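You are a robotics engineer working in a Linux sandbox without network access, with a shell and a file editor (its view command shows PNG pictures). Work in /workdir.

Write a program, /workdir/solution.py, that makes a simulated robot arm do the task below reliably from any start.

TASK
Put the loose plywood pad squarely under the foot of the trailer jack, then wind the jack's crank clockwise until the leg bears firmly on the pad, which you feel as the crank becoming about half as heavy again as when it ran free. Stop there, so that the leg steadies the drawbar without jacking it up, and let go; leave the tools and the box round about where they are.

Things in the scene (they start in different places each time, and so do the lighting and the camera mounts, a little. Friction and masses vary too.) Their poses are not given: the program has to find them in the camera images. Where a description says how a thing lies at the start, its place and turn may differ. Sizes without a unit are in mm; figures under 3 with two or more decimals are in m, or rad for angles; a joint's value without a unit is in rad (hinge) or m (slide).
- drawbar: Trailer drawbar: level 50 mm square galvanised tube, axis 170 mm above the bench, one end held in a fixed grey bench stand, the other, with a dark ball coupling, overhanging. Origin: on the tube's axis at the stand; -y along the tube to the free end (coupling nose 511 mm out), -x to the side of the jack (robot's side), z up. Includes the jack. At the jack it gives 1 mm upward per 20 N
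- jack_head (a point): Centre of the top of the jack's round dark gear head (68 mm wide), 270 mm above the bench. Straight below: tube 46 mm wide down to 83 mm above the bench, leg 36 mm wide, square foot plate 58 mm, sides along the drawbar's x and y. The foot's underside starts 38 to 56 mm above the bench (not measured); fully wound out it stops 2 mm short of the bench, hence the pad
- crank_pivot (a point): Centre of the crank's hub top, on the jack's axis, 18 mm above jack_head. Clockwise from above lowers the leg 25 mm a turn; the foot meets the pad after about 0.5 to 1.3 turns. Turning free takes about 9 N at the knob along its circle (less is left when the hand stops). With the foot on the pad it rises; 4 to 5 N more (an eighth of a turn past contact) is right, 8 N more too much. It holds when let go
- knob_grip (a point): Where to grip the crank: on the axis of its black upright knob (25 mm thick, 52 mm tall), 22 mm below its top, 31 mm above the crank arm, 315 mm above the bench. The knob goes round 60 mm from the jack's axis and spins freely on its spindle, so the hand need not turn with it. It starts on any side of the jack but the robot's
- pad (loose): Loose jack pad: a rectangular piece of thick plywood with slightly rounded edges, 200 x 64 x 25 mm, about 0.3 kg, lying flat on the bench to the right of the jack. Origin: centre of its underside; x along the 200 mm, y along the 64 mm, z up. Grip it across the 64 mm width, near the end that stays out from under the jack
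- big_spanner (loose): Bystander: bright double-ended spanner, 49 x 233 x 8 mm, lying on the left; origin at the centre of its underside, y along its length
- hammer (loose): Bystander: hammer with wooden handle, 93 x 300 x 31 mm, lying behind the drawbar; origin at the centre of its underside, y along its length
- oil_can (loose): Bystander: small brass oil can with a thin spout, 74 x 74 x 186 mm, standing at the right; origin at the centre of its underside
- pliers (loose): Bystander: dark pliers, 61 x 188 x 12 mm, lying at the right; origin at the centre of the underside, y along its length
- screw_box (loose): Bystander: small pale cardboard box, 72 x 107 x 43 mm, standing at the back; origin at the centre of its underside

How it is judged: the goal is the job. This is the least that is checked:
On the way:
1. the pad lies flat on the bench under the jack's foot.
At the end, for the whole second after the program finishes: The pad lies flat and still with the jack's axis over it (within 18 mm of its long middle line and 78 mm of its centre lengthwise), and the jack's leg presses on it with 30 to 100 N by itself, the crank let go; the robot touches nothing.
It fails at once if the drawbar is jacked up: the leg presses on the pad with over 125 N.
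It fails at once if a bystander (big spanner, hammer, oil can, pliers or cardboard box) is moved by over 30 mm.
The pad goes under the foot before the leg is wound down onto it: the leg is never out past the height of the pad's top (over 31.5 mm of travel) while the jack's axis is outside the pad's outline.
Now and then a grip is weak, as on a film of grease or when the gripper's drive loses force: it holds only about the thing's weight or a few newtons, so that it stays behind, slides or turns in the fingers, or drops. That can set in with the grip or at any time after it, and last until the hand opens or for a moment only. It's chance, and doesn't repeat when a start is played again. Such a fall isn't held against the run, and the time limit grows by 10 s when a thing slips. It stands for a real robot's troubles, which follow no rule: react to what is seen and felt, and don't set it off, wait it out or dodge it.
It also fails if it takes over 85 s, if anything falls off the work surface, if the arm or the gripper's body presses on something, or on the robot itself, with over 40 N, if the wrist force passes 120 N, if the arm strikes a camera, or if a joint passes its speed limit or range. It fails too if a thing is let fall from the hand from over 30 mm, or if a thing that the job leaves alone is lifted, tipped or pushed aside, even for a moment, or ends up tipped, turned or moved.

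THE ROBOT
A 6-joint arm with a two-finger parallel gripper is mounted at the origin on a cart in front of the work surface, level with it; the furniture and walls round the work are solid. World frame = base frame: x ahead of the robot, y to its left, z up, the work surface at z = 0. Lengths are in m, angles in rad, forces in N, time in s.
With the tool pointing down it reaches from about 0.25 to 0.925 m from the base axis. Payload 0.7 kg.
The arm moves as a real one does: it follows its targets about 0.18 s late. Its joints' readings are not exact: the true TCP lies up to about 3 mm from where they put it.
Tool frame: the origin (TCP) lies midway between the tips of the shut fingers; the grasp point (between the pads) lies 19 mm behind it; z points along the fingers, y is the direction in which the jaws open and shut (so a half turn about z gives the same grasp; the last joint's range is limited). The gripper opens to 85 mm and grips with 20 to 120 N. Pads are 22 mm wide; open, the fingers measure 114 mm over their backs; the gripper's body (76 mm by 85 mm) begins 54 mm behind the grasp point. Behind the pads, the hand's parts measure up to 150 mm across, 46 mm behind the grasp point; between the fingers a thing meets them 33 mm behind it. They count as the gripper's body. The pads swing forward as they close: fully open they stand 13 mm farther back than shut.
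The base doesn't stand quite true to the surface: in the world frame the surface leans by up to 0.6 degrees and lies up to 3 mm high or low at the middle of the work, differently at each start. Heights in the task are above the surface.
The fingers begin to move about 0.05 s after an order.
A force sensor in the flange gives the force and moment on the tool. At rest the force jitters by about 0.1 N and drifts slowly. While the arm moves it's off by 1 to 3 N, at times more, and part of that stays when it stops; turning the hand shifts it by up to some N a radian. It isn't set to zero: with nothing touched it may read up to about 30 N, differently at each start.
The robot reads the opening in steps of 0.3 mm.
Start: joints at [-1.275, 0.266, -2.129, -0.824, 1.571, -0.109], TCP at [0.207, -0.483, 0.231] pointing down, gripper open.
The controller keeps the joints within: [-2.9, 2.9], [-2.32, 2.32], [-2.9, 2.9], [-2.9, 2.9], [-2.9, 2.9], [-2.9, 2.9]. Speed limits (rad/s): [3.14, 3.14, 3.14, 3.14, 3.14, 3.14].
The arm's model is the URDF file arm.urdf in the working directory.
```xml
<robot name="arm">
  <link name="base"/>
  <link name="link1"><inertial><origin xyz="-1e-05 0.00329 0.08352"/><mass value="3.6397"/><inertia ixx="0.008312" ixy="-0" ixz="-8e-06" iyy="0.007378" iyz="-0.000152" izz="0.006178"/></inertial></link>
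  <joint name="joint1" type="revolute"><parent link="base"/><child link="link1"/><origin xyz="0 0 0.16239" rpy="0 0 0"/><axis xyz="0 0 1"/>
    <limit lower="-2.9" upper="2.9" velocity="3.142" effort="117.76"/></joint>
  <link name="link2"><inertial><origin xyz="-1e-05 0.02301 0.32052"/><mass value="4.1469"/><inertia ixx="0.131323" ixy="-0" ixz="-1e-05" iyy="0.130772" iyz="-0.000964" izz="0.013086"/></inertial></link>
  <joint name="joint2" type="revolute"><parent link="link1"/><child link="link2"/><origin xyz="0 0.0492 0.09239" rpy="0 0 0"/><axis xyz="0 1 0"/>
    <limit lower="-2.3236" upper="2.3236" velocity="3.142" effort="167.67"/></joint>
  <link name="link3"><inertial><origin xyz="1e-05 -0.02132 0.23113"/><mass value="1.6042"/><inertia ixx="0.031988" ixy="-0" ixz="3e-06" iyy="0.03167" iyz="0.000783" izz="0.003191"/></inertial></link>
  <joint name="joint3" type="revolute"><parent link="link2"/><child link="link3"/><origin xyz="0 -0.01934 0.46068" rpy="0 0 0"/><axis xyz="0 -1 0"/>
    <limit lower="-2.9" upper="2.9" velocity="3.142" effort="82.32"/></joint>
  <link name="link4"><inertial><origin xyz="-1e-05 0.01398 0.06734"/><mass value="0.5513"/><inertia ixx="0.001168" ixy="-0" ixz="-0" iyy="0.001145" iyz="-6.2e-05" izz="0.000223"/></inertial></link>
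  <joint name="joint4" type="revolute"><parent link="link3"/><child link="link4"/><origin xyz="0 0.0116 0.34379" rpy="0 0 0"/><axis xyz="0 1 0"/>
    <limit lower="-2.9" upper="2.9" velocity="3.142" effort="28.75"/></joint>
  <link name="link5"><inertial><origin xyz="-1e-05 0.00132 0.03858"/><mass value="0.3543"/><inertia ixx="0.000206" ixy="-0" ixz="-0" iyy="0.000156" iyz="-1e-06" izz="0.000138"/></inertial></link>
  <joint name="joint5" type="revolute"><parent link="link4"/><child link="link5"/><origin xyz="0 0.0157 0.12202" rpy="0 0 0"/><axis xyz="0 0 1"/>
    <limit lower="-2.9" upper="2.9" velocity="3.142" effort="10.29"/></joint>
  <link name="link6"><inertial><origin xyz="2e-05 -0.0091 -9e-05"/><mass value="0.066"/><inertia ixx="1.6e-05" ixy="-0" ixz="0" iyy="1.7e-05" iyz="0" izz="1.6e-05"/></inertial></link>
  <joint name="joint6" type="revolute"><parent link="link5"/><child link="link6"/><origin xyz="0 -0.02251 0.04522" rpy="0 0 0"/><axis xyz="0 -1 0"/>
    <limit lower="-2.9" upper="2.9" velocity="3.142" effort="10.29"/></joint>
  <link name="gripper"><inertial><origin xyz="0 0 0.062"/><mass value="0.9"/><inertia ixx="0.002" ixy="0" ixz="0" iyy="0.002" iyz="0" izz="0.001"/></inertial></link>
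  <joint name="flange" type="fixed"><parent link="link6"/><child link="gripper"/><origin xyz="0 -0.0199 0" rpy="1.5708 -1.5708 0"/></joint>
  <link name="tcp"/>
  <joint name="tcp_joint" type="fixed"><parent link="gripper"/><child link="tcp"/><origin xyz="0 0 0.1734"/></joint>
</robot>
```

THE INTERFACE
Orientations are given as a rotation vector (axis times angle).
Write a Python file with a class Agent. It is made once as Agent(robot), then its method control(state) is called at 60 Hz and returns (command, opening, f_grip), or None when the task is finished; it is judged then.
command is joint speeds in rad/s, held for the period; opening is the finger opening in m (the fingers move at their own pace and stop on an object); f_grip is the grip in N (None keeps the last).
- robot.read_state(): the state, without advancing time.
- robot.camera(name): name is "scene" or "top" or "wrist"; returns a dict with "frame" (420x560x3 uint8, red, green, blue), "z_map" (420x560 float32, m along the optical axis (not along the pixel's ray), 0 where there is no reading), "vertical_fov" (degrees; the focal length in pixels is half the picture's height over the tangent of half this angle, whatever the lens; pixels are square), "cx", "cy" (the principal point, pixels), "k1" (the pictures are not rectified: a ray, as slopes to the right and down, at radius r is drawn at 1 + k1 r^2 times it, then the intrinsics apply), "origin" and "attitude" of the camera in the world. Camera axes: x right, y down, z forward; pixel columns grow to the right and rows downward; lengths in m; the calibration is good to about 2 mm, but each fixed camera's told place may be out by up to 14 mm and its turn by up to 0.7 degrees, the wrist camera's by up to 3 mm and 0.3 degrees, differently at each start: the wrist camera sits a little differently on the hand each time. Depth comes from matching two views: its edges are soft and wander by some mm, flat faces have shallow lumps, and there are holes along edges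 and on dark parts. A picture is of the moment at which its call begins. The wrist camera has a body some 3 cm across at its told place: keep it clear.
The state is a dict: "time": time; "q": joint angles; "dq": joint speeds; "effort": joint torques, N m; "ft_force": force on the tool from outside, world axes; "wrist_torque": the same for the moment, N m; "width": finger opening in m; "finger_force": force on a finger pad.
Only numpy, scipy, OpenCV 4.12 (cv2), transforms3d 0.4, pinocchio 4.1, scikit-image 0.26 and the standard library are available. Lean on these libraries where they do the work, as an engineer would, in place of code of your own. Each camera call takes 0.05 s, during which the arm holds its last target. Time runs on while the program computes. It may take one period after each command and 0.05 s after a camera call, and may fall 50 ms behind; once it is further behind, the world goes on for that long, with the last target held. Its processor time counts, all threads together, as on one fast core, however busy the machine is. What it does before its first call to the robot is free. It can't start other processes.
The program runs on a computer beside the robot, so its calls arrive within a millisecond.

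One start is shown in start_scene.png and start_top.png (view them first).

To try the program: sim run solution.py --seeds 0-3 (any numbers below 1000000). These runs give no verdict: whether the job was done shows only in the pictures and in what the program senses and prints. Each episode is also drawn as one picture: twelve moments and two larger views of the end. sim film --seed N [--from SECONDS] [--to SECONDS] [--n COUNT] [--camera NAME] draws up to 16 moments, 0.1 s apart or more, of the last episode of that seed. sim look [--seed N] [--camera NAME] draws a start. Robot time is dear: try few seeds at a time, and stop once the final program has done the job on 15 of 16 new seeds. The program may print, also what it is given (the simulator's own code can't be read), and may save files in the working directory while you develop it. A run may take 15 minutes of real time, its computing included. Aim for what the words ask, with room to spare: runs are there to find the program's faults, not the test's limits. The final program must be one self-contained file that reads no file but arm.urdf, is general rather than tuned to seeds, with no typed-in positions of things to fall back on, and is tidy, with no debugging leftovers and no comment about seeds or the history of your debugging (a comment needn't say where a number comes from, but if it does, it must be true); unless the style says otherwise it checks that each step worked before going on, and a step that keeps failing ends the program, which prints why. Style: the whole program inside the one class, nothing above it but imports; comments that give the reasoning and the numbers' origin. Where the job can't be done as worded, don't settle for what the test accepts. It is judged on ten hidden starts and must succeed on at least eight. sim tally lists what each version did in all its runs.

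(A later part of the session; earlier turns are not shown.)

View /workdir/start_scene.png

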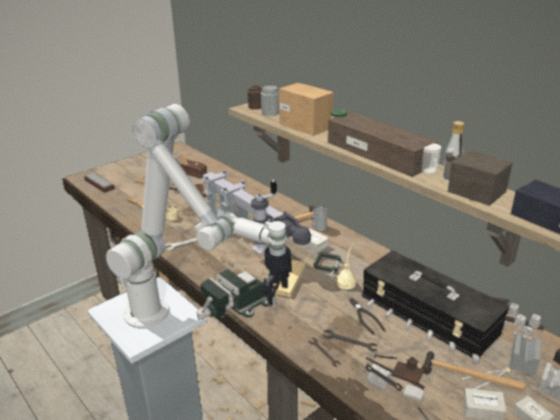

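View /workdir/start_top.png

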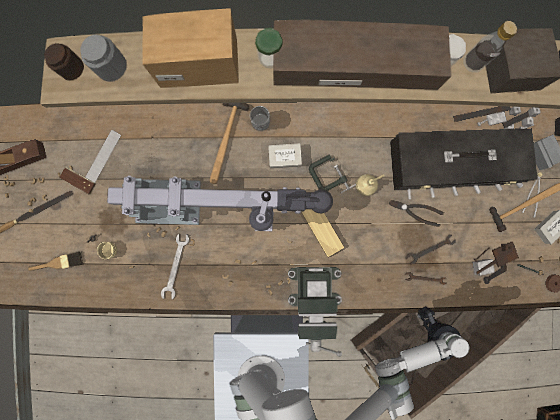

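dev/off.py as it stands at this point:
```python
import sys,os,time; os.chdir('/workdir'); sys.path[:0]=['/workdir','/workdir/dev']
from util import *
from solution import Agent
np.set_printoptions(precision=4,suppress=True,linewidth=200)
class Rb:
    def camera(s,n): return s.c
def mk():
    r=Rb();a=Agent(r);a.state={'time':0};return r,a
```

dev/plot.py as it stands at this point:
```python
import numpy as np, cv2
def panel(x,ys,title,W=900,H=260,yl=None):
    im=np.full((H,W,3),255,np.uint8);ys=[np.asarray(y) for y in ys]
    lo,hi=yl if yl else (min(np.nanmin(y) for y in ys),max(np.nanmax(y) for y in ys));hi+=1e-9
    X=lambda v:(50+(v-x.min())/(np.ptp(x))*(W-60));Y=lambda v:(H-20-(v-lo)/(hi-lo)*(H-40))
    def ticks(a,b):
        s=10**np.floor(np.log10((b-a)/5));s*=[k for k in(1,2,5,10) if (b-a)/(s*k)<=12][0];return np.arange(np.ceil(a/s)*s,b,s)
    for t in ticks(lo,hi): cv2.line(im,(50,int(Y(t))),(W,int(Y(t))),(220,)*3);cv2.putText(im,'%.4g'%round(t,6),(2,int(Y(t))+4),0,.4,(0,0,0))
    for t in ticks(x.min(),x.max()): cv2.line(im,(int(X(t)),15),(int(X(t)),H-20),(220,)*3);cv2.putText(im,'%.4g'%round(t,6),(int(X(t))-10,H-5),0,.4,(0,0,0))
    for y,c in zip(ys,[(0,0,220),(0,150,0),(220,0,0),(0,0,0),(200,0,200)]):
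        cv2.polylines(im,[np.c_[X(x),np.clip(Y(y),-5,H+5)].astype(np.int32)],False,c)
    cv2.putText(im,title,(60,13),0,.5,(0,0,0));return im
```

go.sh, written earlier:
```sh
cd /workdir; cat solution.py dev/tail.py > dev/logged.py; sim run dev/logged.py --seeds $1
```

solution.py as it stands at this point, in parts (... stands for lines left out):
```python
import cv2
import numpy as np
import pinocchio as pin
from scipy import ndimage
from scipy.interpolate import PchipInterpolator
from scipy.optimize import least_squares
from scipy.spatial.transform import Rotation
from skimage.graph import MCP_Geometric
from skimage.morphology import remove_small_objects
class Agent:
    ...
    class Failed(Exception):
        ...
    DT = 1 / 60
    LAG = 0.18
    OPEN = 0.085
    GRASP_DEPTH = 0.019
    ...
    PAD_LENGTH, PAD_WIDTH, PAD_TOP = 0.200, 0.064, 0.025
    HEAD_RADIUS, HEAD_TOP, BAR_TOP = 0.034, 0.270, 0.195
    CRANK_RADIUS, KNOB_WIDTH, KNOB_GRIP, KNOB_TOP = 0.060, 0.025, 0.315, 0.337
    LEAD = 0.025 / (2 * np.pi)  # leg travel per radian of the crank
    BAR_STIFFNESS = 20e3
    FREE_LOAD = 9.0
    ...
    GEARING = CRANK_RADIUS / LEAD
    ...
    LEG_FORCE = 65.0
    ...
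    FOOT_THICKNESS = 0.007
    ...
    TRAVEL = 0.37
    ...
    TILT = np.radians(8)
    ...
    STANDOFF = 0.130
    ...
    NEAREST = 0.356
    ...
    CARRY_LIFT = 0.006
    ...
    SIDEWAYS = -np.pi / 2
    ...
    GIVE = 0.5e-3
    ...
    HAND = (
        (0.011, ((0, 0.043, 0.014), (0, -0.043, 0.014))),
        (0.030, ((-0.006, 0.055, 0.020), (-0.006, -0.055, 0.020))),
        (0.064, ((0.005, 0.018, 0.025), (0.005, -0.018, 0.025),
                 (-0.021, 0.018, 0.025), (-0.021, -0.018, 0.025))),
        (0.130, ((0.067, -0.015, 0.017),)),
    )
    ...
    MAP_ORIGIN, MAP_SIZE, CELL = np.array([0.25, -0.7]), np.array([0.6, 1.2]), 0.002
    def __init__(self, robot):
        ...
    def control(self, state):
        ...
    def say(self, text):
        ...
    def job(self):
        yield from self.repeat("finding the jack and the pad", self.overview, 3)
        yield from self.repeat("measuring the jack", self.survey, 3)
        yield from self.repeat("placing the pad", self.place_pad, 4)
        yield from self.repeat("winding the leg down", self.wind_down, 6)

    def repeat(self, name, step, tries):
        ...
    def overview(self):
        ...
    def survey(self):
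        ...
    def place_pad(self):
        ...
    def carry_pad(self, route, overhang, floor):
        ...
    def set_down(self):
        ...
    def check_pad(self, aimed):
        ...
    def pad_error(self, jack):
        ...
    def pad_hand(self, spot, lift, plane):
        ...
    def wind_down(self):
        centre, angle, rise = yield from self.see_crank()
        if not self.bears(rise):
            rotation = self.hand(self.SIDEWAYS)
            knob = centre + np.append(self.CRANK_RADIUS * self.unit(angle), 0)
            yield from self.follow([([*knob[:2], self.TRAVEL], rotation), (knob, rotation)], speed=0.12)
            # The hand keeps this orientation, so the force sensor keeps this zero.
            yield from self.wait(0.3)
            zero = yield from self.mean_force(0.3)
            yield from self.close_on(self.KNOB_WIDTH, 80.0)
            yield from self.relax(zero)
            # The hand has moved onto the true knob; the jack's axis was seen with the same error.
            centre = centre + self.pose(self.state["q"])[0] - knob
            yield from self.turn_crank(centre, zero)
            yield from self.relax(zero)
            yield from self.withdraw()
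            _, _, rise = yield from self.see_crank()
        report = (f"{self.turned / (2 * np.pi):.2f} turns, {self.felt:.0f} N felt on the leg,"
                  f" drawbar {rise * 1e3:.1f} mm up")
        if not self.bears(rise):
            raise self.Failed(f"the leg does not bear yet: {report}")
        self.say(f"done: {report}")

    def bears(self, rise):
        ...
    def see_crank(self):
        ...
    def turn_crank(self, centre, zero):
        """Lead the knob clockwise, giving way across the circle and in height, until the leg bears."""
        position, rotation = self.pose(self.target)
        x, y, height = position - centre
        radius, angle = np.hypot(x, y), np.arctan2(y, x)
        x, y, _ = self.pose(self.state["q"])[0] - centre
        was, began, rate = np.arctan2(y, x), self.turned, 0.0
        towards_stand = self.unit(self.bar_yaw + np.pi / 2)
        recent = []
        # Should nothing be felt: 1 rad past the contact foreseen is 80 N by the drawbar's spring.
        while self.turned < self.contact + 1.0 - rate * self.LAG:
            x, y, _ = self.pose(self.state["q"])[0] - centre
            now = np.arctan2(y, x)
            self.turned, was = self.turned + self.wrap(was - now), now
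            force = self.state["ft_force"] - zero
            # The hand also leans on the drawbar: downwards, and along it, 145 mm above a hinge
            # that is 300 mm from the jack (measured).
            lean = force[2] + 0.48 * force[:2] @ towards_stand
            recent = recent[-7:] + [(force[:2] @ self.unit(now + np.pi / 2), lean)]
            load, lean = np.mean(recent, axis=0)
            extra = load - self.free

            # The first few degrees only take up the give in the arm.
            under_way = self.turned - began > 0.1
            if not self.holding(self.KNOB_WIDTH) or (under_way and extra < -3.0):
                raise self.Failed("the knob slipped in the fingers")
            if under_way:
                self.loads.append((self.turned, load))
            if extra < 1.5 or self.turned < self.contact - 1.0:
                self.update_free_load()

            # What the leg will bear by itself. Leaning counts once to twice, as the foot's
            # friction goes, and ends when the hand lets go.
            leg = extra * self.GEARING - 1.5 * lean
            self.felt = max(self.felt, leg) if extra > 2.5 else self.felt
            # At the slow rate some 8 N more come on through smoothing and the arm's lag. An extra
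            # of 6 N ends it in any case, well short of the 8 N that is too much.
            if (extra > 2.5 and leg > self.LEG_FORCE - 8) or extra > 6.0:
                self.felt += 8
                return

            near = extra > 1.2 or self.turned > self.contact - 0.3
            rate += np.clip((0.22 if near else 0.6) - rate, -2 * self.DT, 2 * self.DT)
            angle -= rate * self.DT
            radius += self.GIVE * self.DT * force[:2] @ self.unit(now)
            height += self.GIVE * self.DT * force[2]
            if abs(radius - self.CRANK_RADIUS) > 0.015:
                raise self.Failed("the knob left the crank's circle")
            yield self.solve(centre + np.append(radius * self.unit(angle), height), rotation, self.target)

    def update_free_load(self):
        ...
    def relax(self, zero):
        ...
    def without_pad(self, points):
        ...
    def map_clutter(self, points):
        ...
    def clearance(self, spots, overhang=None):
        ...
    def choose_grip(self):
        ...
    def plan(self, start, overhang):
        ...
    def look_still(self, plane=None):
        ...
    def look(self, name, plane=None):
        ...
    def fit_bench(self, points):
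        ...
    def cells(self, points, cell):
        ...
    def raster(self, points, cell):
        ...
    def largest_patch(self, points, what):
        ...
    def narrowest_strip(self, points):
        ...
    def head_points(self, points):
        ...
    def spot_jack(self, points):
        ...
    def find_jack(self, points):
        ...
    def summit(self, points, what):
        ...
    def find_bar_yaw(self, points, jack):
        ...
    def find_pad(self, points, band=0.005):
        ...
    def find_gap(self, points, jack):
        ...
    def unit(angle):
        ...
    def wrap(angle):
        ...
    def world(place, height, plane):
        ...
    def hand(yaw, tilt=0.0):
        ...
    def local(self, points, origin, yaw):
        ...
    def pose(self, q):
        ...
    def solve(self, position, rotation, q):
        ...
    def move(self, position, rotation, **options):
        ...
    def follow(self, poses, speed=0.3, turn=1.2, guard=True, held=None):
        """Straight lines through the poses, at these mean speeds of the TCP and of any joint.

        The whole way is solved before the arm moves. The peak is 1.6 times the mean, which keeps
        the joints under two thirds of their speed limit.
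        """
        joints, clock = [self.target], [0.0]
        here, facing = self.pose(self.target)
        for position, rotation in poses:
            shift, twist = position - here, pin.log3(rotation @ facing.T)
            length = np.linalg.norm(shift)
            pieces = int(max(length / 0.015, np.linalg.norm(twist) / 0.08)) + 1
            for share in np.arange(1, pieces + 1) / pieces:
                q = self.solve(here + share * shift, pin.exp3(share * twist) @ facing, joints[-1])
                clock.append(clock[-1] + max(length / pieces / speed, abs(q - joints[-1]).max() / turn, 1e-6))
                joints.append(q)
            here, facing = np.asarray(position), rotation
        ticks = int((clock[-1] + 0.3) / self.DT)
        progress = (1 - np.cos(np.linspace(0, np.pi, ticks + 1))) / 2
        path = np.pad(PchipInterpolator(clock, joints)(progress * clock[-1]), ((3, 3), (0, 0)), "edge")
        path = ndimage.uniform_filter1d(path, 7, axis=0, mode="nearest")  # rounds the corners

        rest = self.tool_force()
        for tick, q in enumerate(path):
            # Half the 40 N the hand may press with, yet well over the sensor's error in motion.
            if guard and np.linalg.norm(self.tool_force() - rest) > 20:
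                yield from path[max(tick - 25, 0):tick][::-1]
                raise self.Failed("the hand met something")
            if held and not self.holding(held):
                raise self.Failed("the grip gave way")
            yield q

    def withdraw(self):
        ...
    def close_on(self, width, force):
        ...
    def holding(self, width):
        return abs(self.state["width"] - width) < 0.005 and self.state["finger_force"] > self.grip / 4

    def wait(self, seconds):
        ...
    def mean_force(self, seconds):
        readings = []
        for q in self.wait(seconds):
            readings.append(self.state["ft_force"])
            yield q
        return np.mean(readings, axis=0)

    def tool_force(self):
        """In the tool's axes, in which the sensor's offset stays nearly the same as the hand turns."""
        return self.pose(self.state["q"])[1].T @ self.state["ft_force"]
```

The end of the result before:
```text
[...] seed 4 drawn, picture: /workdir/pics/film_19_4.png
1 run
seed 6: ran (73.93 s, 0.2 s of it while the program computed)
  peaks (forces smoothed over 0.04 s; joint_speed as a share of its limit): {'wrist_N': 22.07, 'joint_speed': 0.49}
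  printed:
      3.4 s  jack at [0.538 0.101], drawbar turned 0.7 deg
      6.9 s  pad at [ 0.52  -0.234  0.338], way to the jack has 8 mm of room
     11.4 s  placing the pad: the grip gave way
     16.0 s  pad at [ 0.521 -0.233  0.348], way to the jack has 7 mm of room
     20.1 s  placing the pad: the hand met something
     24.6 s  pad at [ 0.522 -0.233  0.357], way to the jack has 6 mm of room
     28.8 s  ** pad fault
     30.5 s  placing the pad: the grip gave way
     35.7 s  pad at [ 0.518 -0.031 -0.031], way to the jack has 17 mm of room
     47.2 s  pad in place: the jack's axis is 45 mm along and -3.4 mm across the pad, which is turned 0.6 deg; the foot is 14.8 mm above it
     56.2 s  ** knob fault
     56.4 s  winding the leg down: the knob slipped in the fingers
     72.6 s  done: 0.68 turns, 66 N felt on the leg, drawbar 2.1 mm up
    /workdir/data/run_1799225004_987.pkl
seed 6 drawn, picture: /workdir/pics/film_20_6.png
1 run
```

```bash
cd /workdir; cat > dev/p8.py <<'E'
from off import *
from plot import panel
d=pickle.load(open(sys.argv[1],'rb'));L=d['log'];out=[]
for w in sys.argv[2:]:
    a,b=map(float,w.split('-'));l=L[(L[:,0]>a)&(L[:,0]<b)];t=l[:,0];P=[fk(q) for q in l[:,7:13]];p=np.array([x[0] for x in P]);yaw=[np.arctan2(x[1][1,0],x[1][0,0]) for x in P]
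    out.append(np.vstack([panel(t,(l[:,13:16]-l[0,13:16]).T,'F'),panel(t,(l[:,16:19]-l[0,16:19]).T,'M'),panel(t,[l[:,19]*1e3,l[:,20],l[:,21]*1e3],'width ff'),panel(t,[p[:,0],p[:,1],p[:,2]*10,yaw],'x y 10z yaw',yl=(-.35,.6))]))
cv2.imwrite('pics/b.png',np.hstack(out))
E
python3 dev/p8.py data/run_1799225004_987.pkl 7.5-13 16.8-21.5; cat > dev/p9.py <<'E'
from off import *
d=pickle.load(open(sys.argv[1],'rb'));r,a=mk();F=d['fields'];L=d['log']
im=np.full(F[0].shape+(3,),255,np.uint8)
for k,c in zip((0,1,2,3),((0,0,255),(200,200,200),(140,140,140),(60,60,60))): im[F[k]==0]=c
im=cv2.resize(im,None,fx=5,fy=5,interpolation=0);px=lambda p:(int((p[1]-a.MAP_ORIGIN[1])*2500+2),int((p[0]-a.MAP_ORIGIN[0])*2500+2))
for t,col in zip(map(float,sys.argv[2:]),((255,0,0),(255,0,255),(0,160,0))):
    p,R=fk(L[np.searchsorted(L[:,0],t),7:13]);s=np.r_[(p-.019*R[:,2])[:2],np.arctan2(R[1,0],R[0,0])];u=a.unit(s[2]);v=a.unit(s[2]+np.pi/2);print(s,p)
    for _,cs in a.HAND:
        for x,y,rr in cs: cv2.circle(im,px(s[:2]+x*u+y*v),int(rr*2500),col)
    cv2.polylines(im,[np.array([px(s[:2]+x*u+y*v) for x,y in((-.015,.032),(.185,.032),(.185,-.032),(-.015,-.032))])],True,col)
cv2.imwrite('pics/a.png',im[::-1,::-1][250:1500,700:2200])
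E
python3 dev/p9.py data/run_1799225004_987.pkl 9.5 19.2; sim film --seed 6 --from 17.5 --to 21 --n 8 --camera wrist
```

View /workdir/pics/a.png

View /workdir/pics/b.png

```text
[ 0.4406 -0.2633  0.3371] [ 0.4432 -0.2625  0.0092]
[ 0.4417 -0.2627  0.3484] [ 0.4442 -0.2618  0.0136]
picture: /workdir/pics/part_0_6.png
```

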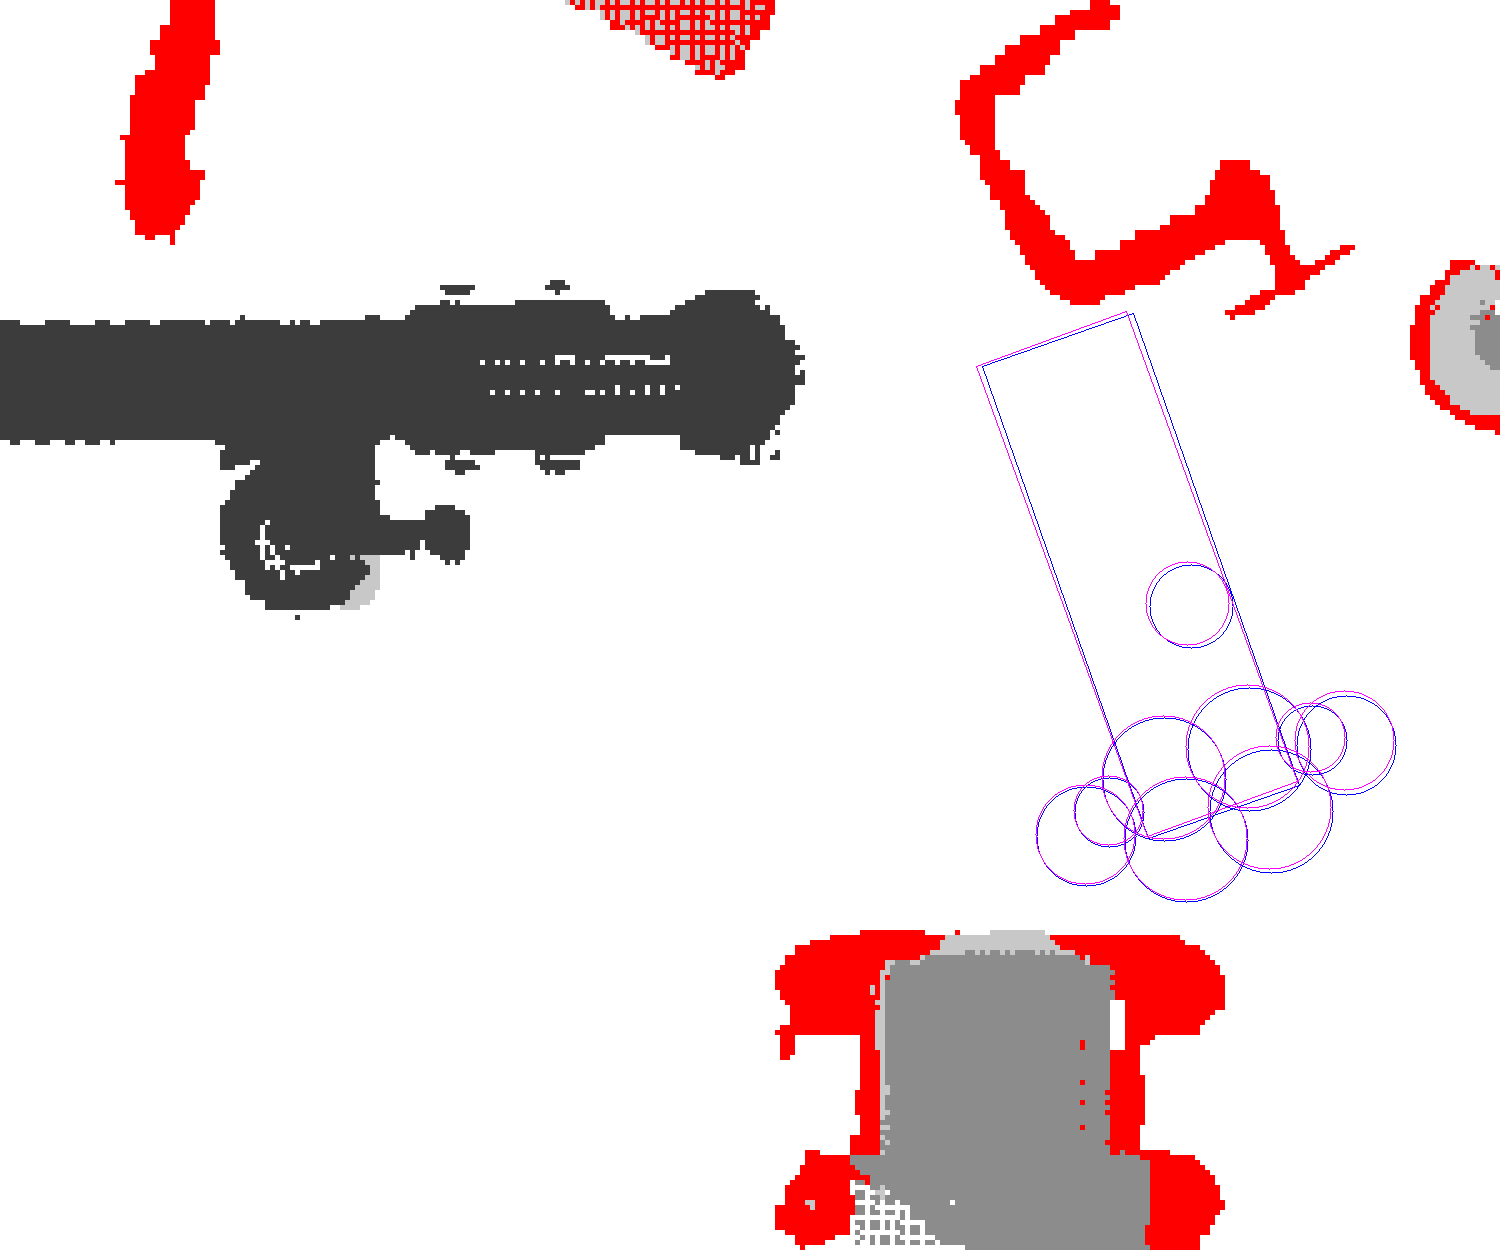

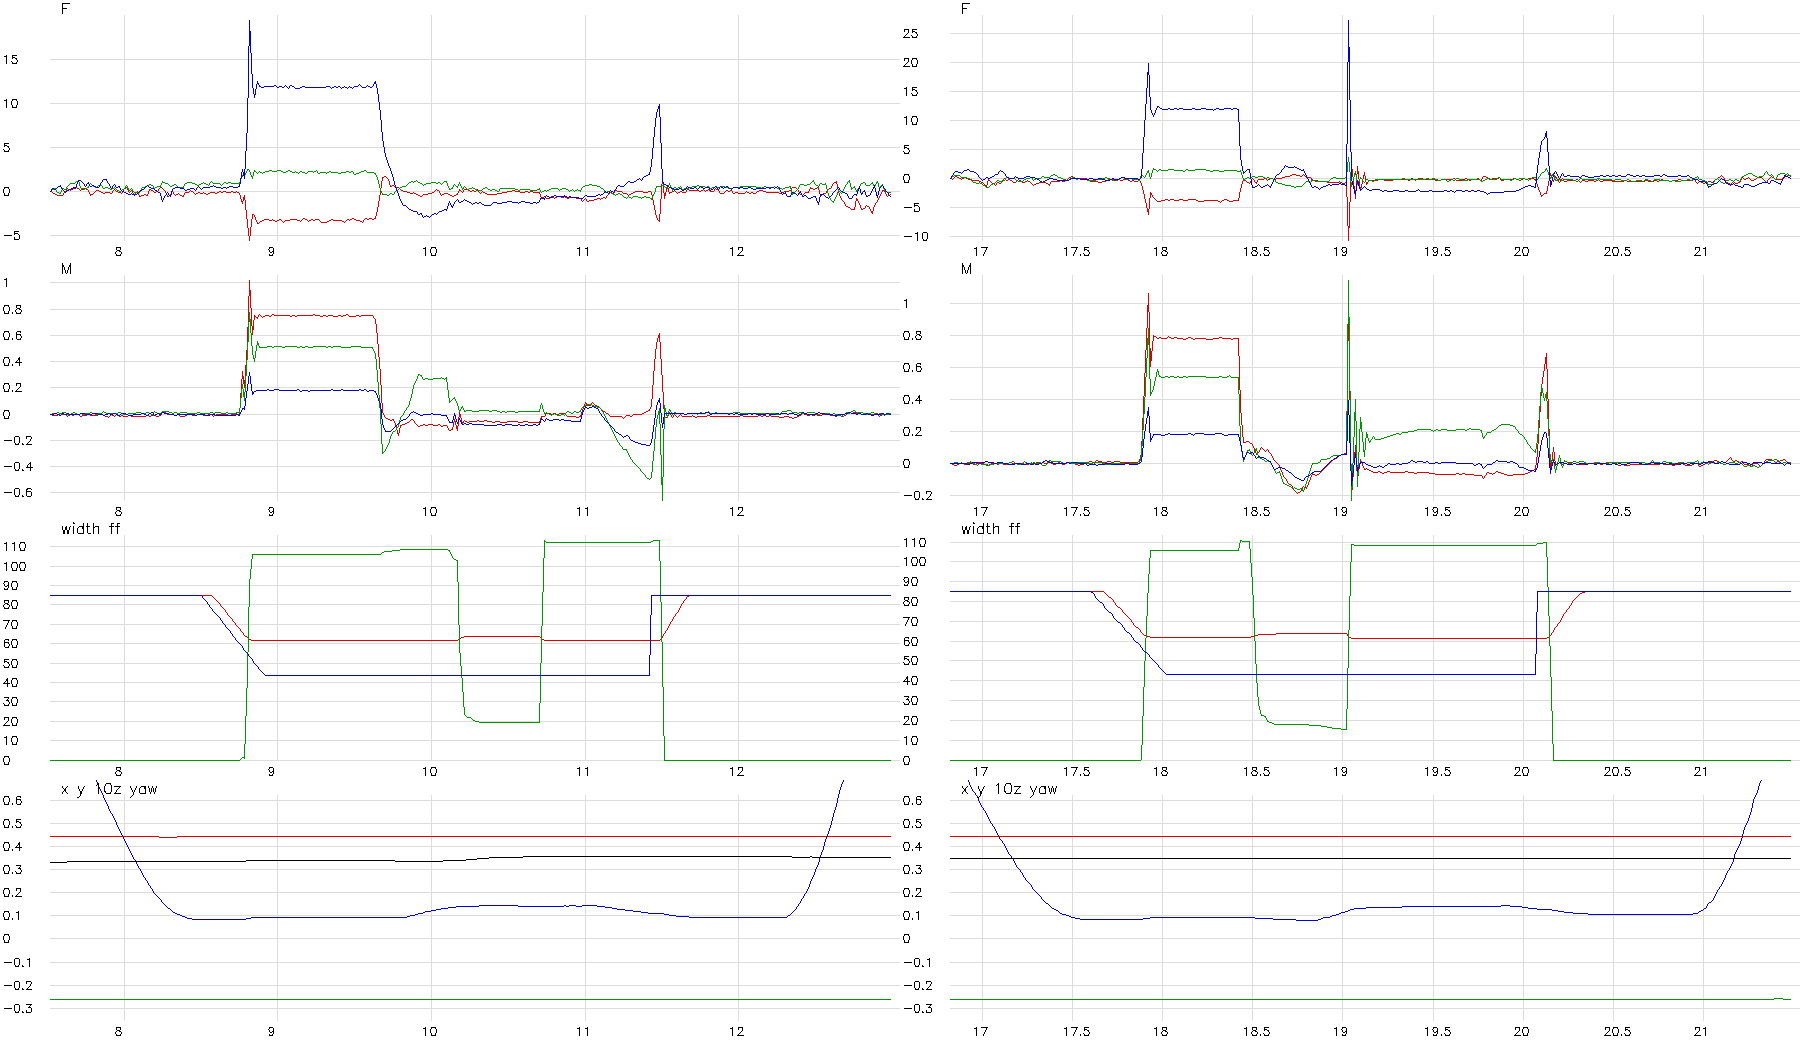

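```bash
cd /workdir; python3 - <<'E'
s=open('solution.py').read()
def rep(a,b):
    global s
    assert s.count(a)==1,a
    s=s.replace(a,b)
rep('self.place_pad, 4)','self.place_pad, 6)')
rep('self.grip / 4','self.grip / 2')
rep('''        rest = self.tool_force()
        for tick, q in enumerate(path):
            # Half the 40 N the hand may press with, yet well over the sensor's error in motion.
            if guard and np.linalg.norm(self.tool_force() - rest) > 20:
''','''        forces = []
        for tick, q in enumerate(path):
            # Half the 40 N the hand may press with, yet well over the sensor's error in motion.
            # The median ignores the click of a grip that tightens.
            forces.append(self.tool_force())
            if guard and np.linalg.norm(np.median(forces[-3:], axis=0) - np.median(forces[:3], axis=0)) > 20:
''')
rep('load, lean = np.mean(recent, axis=0)','load, lean = np.median(recent, axis=0)')
rep('''        if not self.bears(rise):
            rotation = self.hand(self.SIDEWAYS)
''','''        if not self.bears(rise):
            self.felt = 0.0
            rotation = self.hand(self.SIDEWAYS)
''')
rep('''            self.felt = max(self.felt, leg) if extra > 2.5 else self.felt
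''','''            if extra > 2.5:
                self.felt = max(self.felt, leg)
''')
open('solution.py','w').write(s)
E
bash dev/go.sh 100-103
```

```text
seed 100: ran (38.68 s, 0.07 s of it while the program computed)
  peaks (forces smoothed over 0.04 s; joint_speed as a share of its limit): {'wrist_N': 22.43, 'joint_speed': 0.49}
  printed:
      3.1 s  jack at [0.552 0.036], drawbar turned -11.0 deg
      6.4 s  pad at [ 0.511 -0.239 -0.03 ], way to the jack has 10 mm of room
     19.0 s  pad in place: the jack's axis is 45 mm along and -0.9 mm across the pad, which is turned -0.1 deg; the foot is 15.3 mm above it
     37.3 s  done: 0.69 turns, 66 N felt on the leg, drawbar 2.1 mm up
    /workdir/data/run_1799225147_097.pkl
seed 101: ran (78.63 s, 0.11 s of it while the program computed)
  peaks (forces smoothed over 0.04 s; joint_speed as a share of its limit): {'wrist_N': 10.9, 'joint_speed': 0.49}
  printed:
      3.3 s  jack at [0.549 0.063], drawbar turned -2.4 deg
      7.0 s  pad at [ 0.513 -0.368 -0.453], way to the jack has 17 mm of room
     21.7 s  placing the pad: the hand met something
     25.2 s  pad at [ 0.502  0.065 -0.055], way to the jack has 17 mm of room
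     35.3 s  placing the pad: the hand met something
     38.9 s  pad at [ 0.503  0.065 -0.035], way to the jack has 17 mm of room
     48.9 s  placing the pad: the hand met something
     52.4 s  pad at [ 0.505  0.064 -0.067], way to the jack has 17 mm of room
     62.6 s  placing the pad: the hand met something
     64.5 s  placing the pad: the hand met something
     67.3 s  pad at [ 0.503  0.063 -0.035], way to the jack has 17 mm of room
     77.3 s  placing the pad: the hand met something
     77.3 s  giving up: placing the pad failed 6 times
    /workdir/data/run_1799225204_474.pkl
seed 102: ran (43.93 s, 0.08 s of it while the program computed)
  peaks (forces smoothed over 0.04 s; joint_speed as a share of its limit): {'wrist_N': 22.63, 'joint_speed': 0.51}
  printed:
      3.2 s  jack at [0.489 0.056], drawbar turned -1.1 deg
      6.8 s  pad at [ 0.527 -0.264  0.41 ], way to the jack has 13 mm of room
     22.4 s  pad in place: the jack's axis is 46 mm along and -1.1 mm across the pad, which is turned 0.2 deg; the foot is 19.4 mm above it
     42.6 s  done: 0.86 turns, 65 N felt on the leg, drawbar 2.0 mm up
    /workdir/data/run_1799225148_832.pkl
seed 103: ran (40.75 s)
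  peaks (forces smoothed over 0.04 s; joint_speed as a share of its limit): {'wrist_N': 19.84, 'joint_speed': 0.48}
  printed:
      3.2 s  jack at [0.568 0.007], drawbar turned 4.0 deg
      6.9 s  pad at [ 0.471 -0.328 -0.088], way to the jack has 13 mm of room
     20.5 s  pad in place: the jack's axis is 47 mm along and -1.7 mm across the pad, which is turned 0.7 deg; the foot is 17.3 mm above it
     39.4 s  done: 0.76 turns, 66 N felt on the leg, drawbar 2.1 mm up
    /workdir/data/run_1799225145_429.pkl
seed 100 drawn, picture: /workdir/pics/film_24_100.png
seed 101 drawn, picture: /workdir/pics/film_24_101.png
seed 102 drawn, picture: /workdir/pics/film_24_102.png
seed 103 drawn, picture: /workdir/pics/film_24_103.png
4 run
```

```bash
cd /workdir; cat > dev/p10.py <<'E'
from off import *
from plot import panel
for f in sorted(glob.glob('data/run_*')):
    d=pickle.load(open(f,'rb'));L=d['log'];l=L[L[:,19]>.084][::3];R=np.array([fk(q)[1] for q in l[:,7:13]]);F=l[:,13:16]
    A=np.concatenate([R[:,:2,:2],np.tile(np.eye(2),(len(R),1,1))],2).reshape(-1,4);x=np.linalg.lstsq(A,F[:,:2].ravel(),rcond=None)[0]
    Ft=np.einsum('nji,nj->ni',R,F)
    print(f,'tool',x[:2],'world',x[2:],'res',np.abs(A@x-F[:,:2].ravel()).max().round(1),'ptp tool',np.ptp(Ft,axis=0).round(1),'ptp world',np.ptp(F,axis=0).round(1))
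d=pickle.load(open('data/run_1799225204_474.pkl','rb'));L=d['log'];l=L[L[:,0]<37];R=np.array([fk(q)[1] for q in l[:,7:13]]);F=l[:,13:16];Ft=np.einsum('nji,nj->ni',R,F)
cv2.imwrite('pics/a.png',np.vstack([panel(l[:,0],F.T,'world',W=1600),panel(l[:,0],Ft.T,'tool',W=1600),panel(l[:,0],[np.arctan2(R[:,1,0],R[:,0,0]),l[:,12],l[:,19]*10],'yaw q6',W=1600)]))
E
python3 dev/p10.py
```

View /workdir/pics/a.png

```text
data/run_1799224210_102.pkl tool [-5.9019 -3.9026] world [ 1.6321 -1.0462] res 2.3 ptp tool [4.9 5.8 4.1] ptp world [13.5  8.4  3.9]
data/run_1799224410_839.pkl tool [-2.8921 -0.4768] world [ 1.9326 -9.7363] res 2.5 ptp tool [ 9.8 14.3  5.8] ptp world [6.1 4.6 5.3]
data/run_1799224717_337.pkl tool [ 1.3568 -1.1502] world [-1.8575 -1.4868] res 2.1 ptp tool [7.1 4.5 3.7] ptp world [3.8 5.6 3.7]
data/run_1799224723_348.pkl tool [ 4.5809 -1.4368] world [-2.3121 -1.9163] res 2.2 ptp tool [7.3 5.4 5.7] ptp world [7.3 9.1 5.8]
data/run_1799224727_883.pkl tool [-0.6276 -1.2553] world [ 1.8328 -1.1224] res 2.3 ptp tool [4.1 6.6 4.4] ptp world [5.1 4.  4.3]
data/run_1799224883_154.pkl tool [0.5911 3.334 ] world [-4.1093  1.294 ] res 2.0 ptp tool [6.3 9.6 6.2] ptp world [7.9 5.6 5.5]
data/run_1799225004_987.pkl tool [-2.8392 -2.9235] world [-4.6418  4.1942] res 2.1 ptp tool [ 7.  13.2  4.6] ptp world [9.8 4.9 4.4]
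data/run_1799225145_429.pkl tool [ 1.2057 -1.7499] world [-0.7223  0.4507] res 2.5 ptp tool [2.9 5.4 4.3] ptp world [4.  6.3 4.3]
data/run_1799225147_097.pkl tool [2.8082 0.5997] world [ 6.4176 -5.5343] res 1.8 ptp tool [ 5.6 15.1  3.6] ptp world [6.  5.4 4.2]
data/run_1799225148_832.pkl tool [-0.2392  0.4282] world [ 6.4946 -4.7101] res 2.4 ptp tool [ 7.4 15.8  4. ] ptp world [3.6 4.  4. ]
data/run_1799225204_474.pkl tool [-3.6436  0.1756] world [  7.6104 -13.7875] res 2.3 ptp tool [10.8 22.4  6.2] ptp world [6.  6.3 5.6]
```

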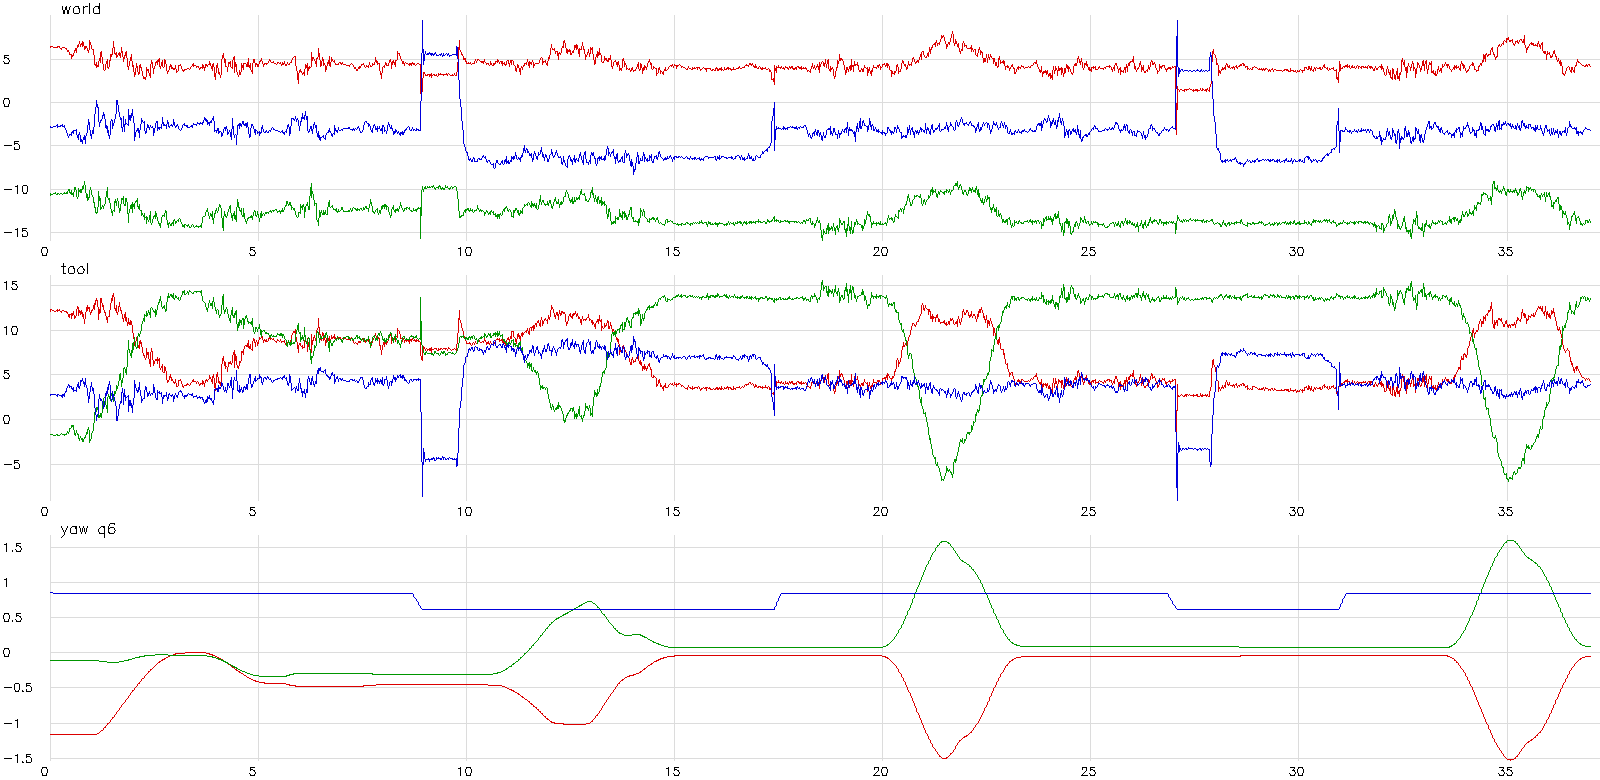

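```bash
cd /workdir; python3 - <<'E'
s=open('solution.py').read()
def rep(a,b):
    global s
    assert s.count(a)==1,a
    s=s.replace(a,b)
a=s.index("        forces = []\n");b=s.index("                yield from path[max(tick - 25")
s=s[:a]+'''        forces, facing = [], self.pose(self.target)[1]
        for tick, q in enumerate(path):
            # 15 N is well under the 40 N the hand may press with, yet over the sensor's error in
            # motion. Turning the hand shifts the reading, by up to 7 N a radian (measured). The
            # medians ignore the click of a grip that tightens.
            forces.append(self.state["ft_force"])
            change = np.linalg.norm(np.median(forces[-3:], axis=0) - np.median(forces[:3], axis=0))
            if guard and change > 15 + 8 * np.linalg.norm(pin.log3(self.pose(self.state["q"])[1] @ facing.T)):
'''+s[b:]
s=s[:s.index("\n    def tool_force")]
open('solution.py','w').write(s)
E
cat > dev/t2.py <<'E'
from off import *
d=pickle.load(open('data/run_1799225147_097.pkl','rb'));r,a=mk();a.say=lambda t:setattr(a,'msg',t)
r.c=d['shots'][0][2];T,_=a.look('top');rj=a.spot_jack(T);a.pad=a.find_pad(T[T[:,1]<rj[1]],.011);T=a.without_pad(T)+[*(d['jack']-rj),0]
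r.c=d['shots'][2][2];W2,_=a.look('wrist');a.pad=a.find_pad(W2);r.c=d['shots'][1][2];W,_=a.look('wrist');P=np.vstack([T,a.without_pad(W),a.without_pad(W2)])
bar=(P[:,0]>.45)&(P[:,1]>-.25)&((P[:,2]>.11)|(np.linalg.norm(P[:,:2]-d['jack'],axis=1)<.06));Lc=a.local(P[bar],d['jack'],d['bar_yaw'])
for jx in(.48,.495,.51,.53):
  for jy in(-.01,.04,.09):
    row=[]
    for yaw in np.radians([-12,-6,0,12]):
      Q=P.copy();Q[bar,:2]=np.array([jx,jy])+Lc[:,:1]*a.unit(yaw)+Lc[:,1:]*a.unit(yaw+np.pi/2);a.jack=np.array([jx,jy]);a.bar_yaw=yaw;a.pad=np.array([.5,-.31,0]);a.map_clutter(Q)
      try:
        s,o=a.choose_grip();R=a.plan(s,o);q=np.array([-.6,.9,-2.2,-1.5,1.57,-.6])
        for sp in R: q=a.solve(*a.pad_hand(sp,.006,np.zeros(3)),q)
        for z in np.arange(0,.37,.01): q=a.solve(*a.pad_hand(R[-1],z,np.zeros(3)),q)
        row.append(a.msg.split('has ')[1][:5])
      except a.Failed as e: row.append(str(e)[:22])
    print(jx,jy,row)
E
python3 dev/t2.py
```

```text
0.48 -0.01 ['there is no free way t', 'there is no free way t', '1 mm ', 'there is no free way t']
0.48 0.04 ['there is no free way t', 'there is no free way t', '8 mm ', '10 mm']
0.48 0.09 ['there is no free way t', '8 mm ', '15 mm', '14 mm']
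0.495 -0.01 ['there is no free way t', '3 mm ', '9 mm ', 'there is no free way t']
0.495 0.04 ['there is no free way t', '8 mm ', '12 mm', '15 mm']
0.495 0.09 ['8 mm ', '15 mm', '16 mm', '16 mm']
0.51 -0.01 ['1 mm ', '11 mm', '12 mm', '13 mm']
0.51 0.04 ['7 mm ', '15 mm', '14 mm', '14 mm']
0.51 0.09 ['15 mm', '15 mm', '15 mm', '14 mm']
0.53 -0.01 ['11 mm', '12 mm', '15 mm', '14 mm']
0.53 0.04 ['14 mm', '15 mm', '14 mm', '14 mm']
0.53 0.09 ['15 mm', '15 mm', '15 mm', '14 mm']
```

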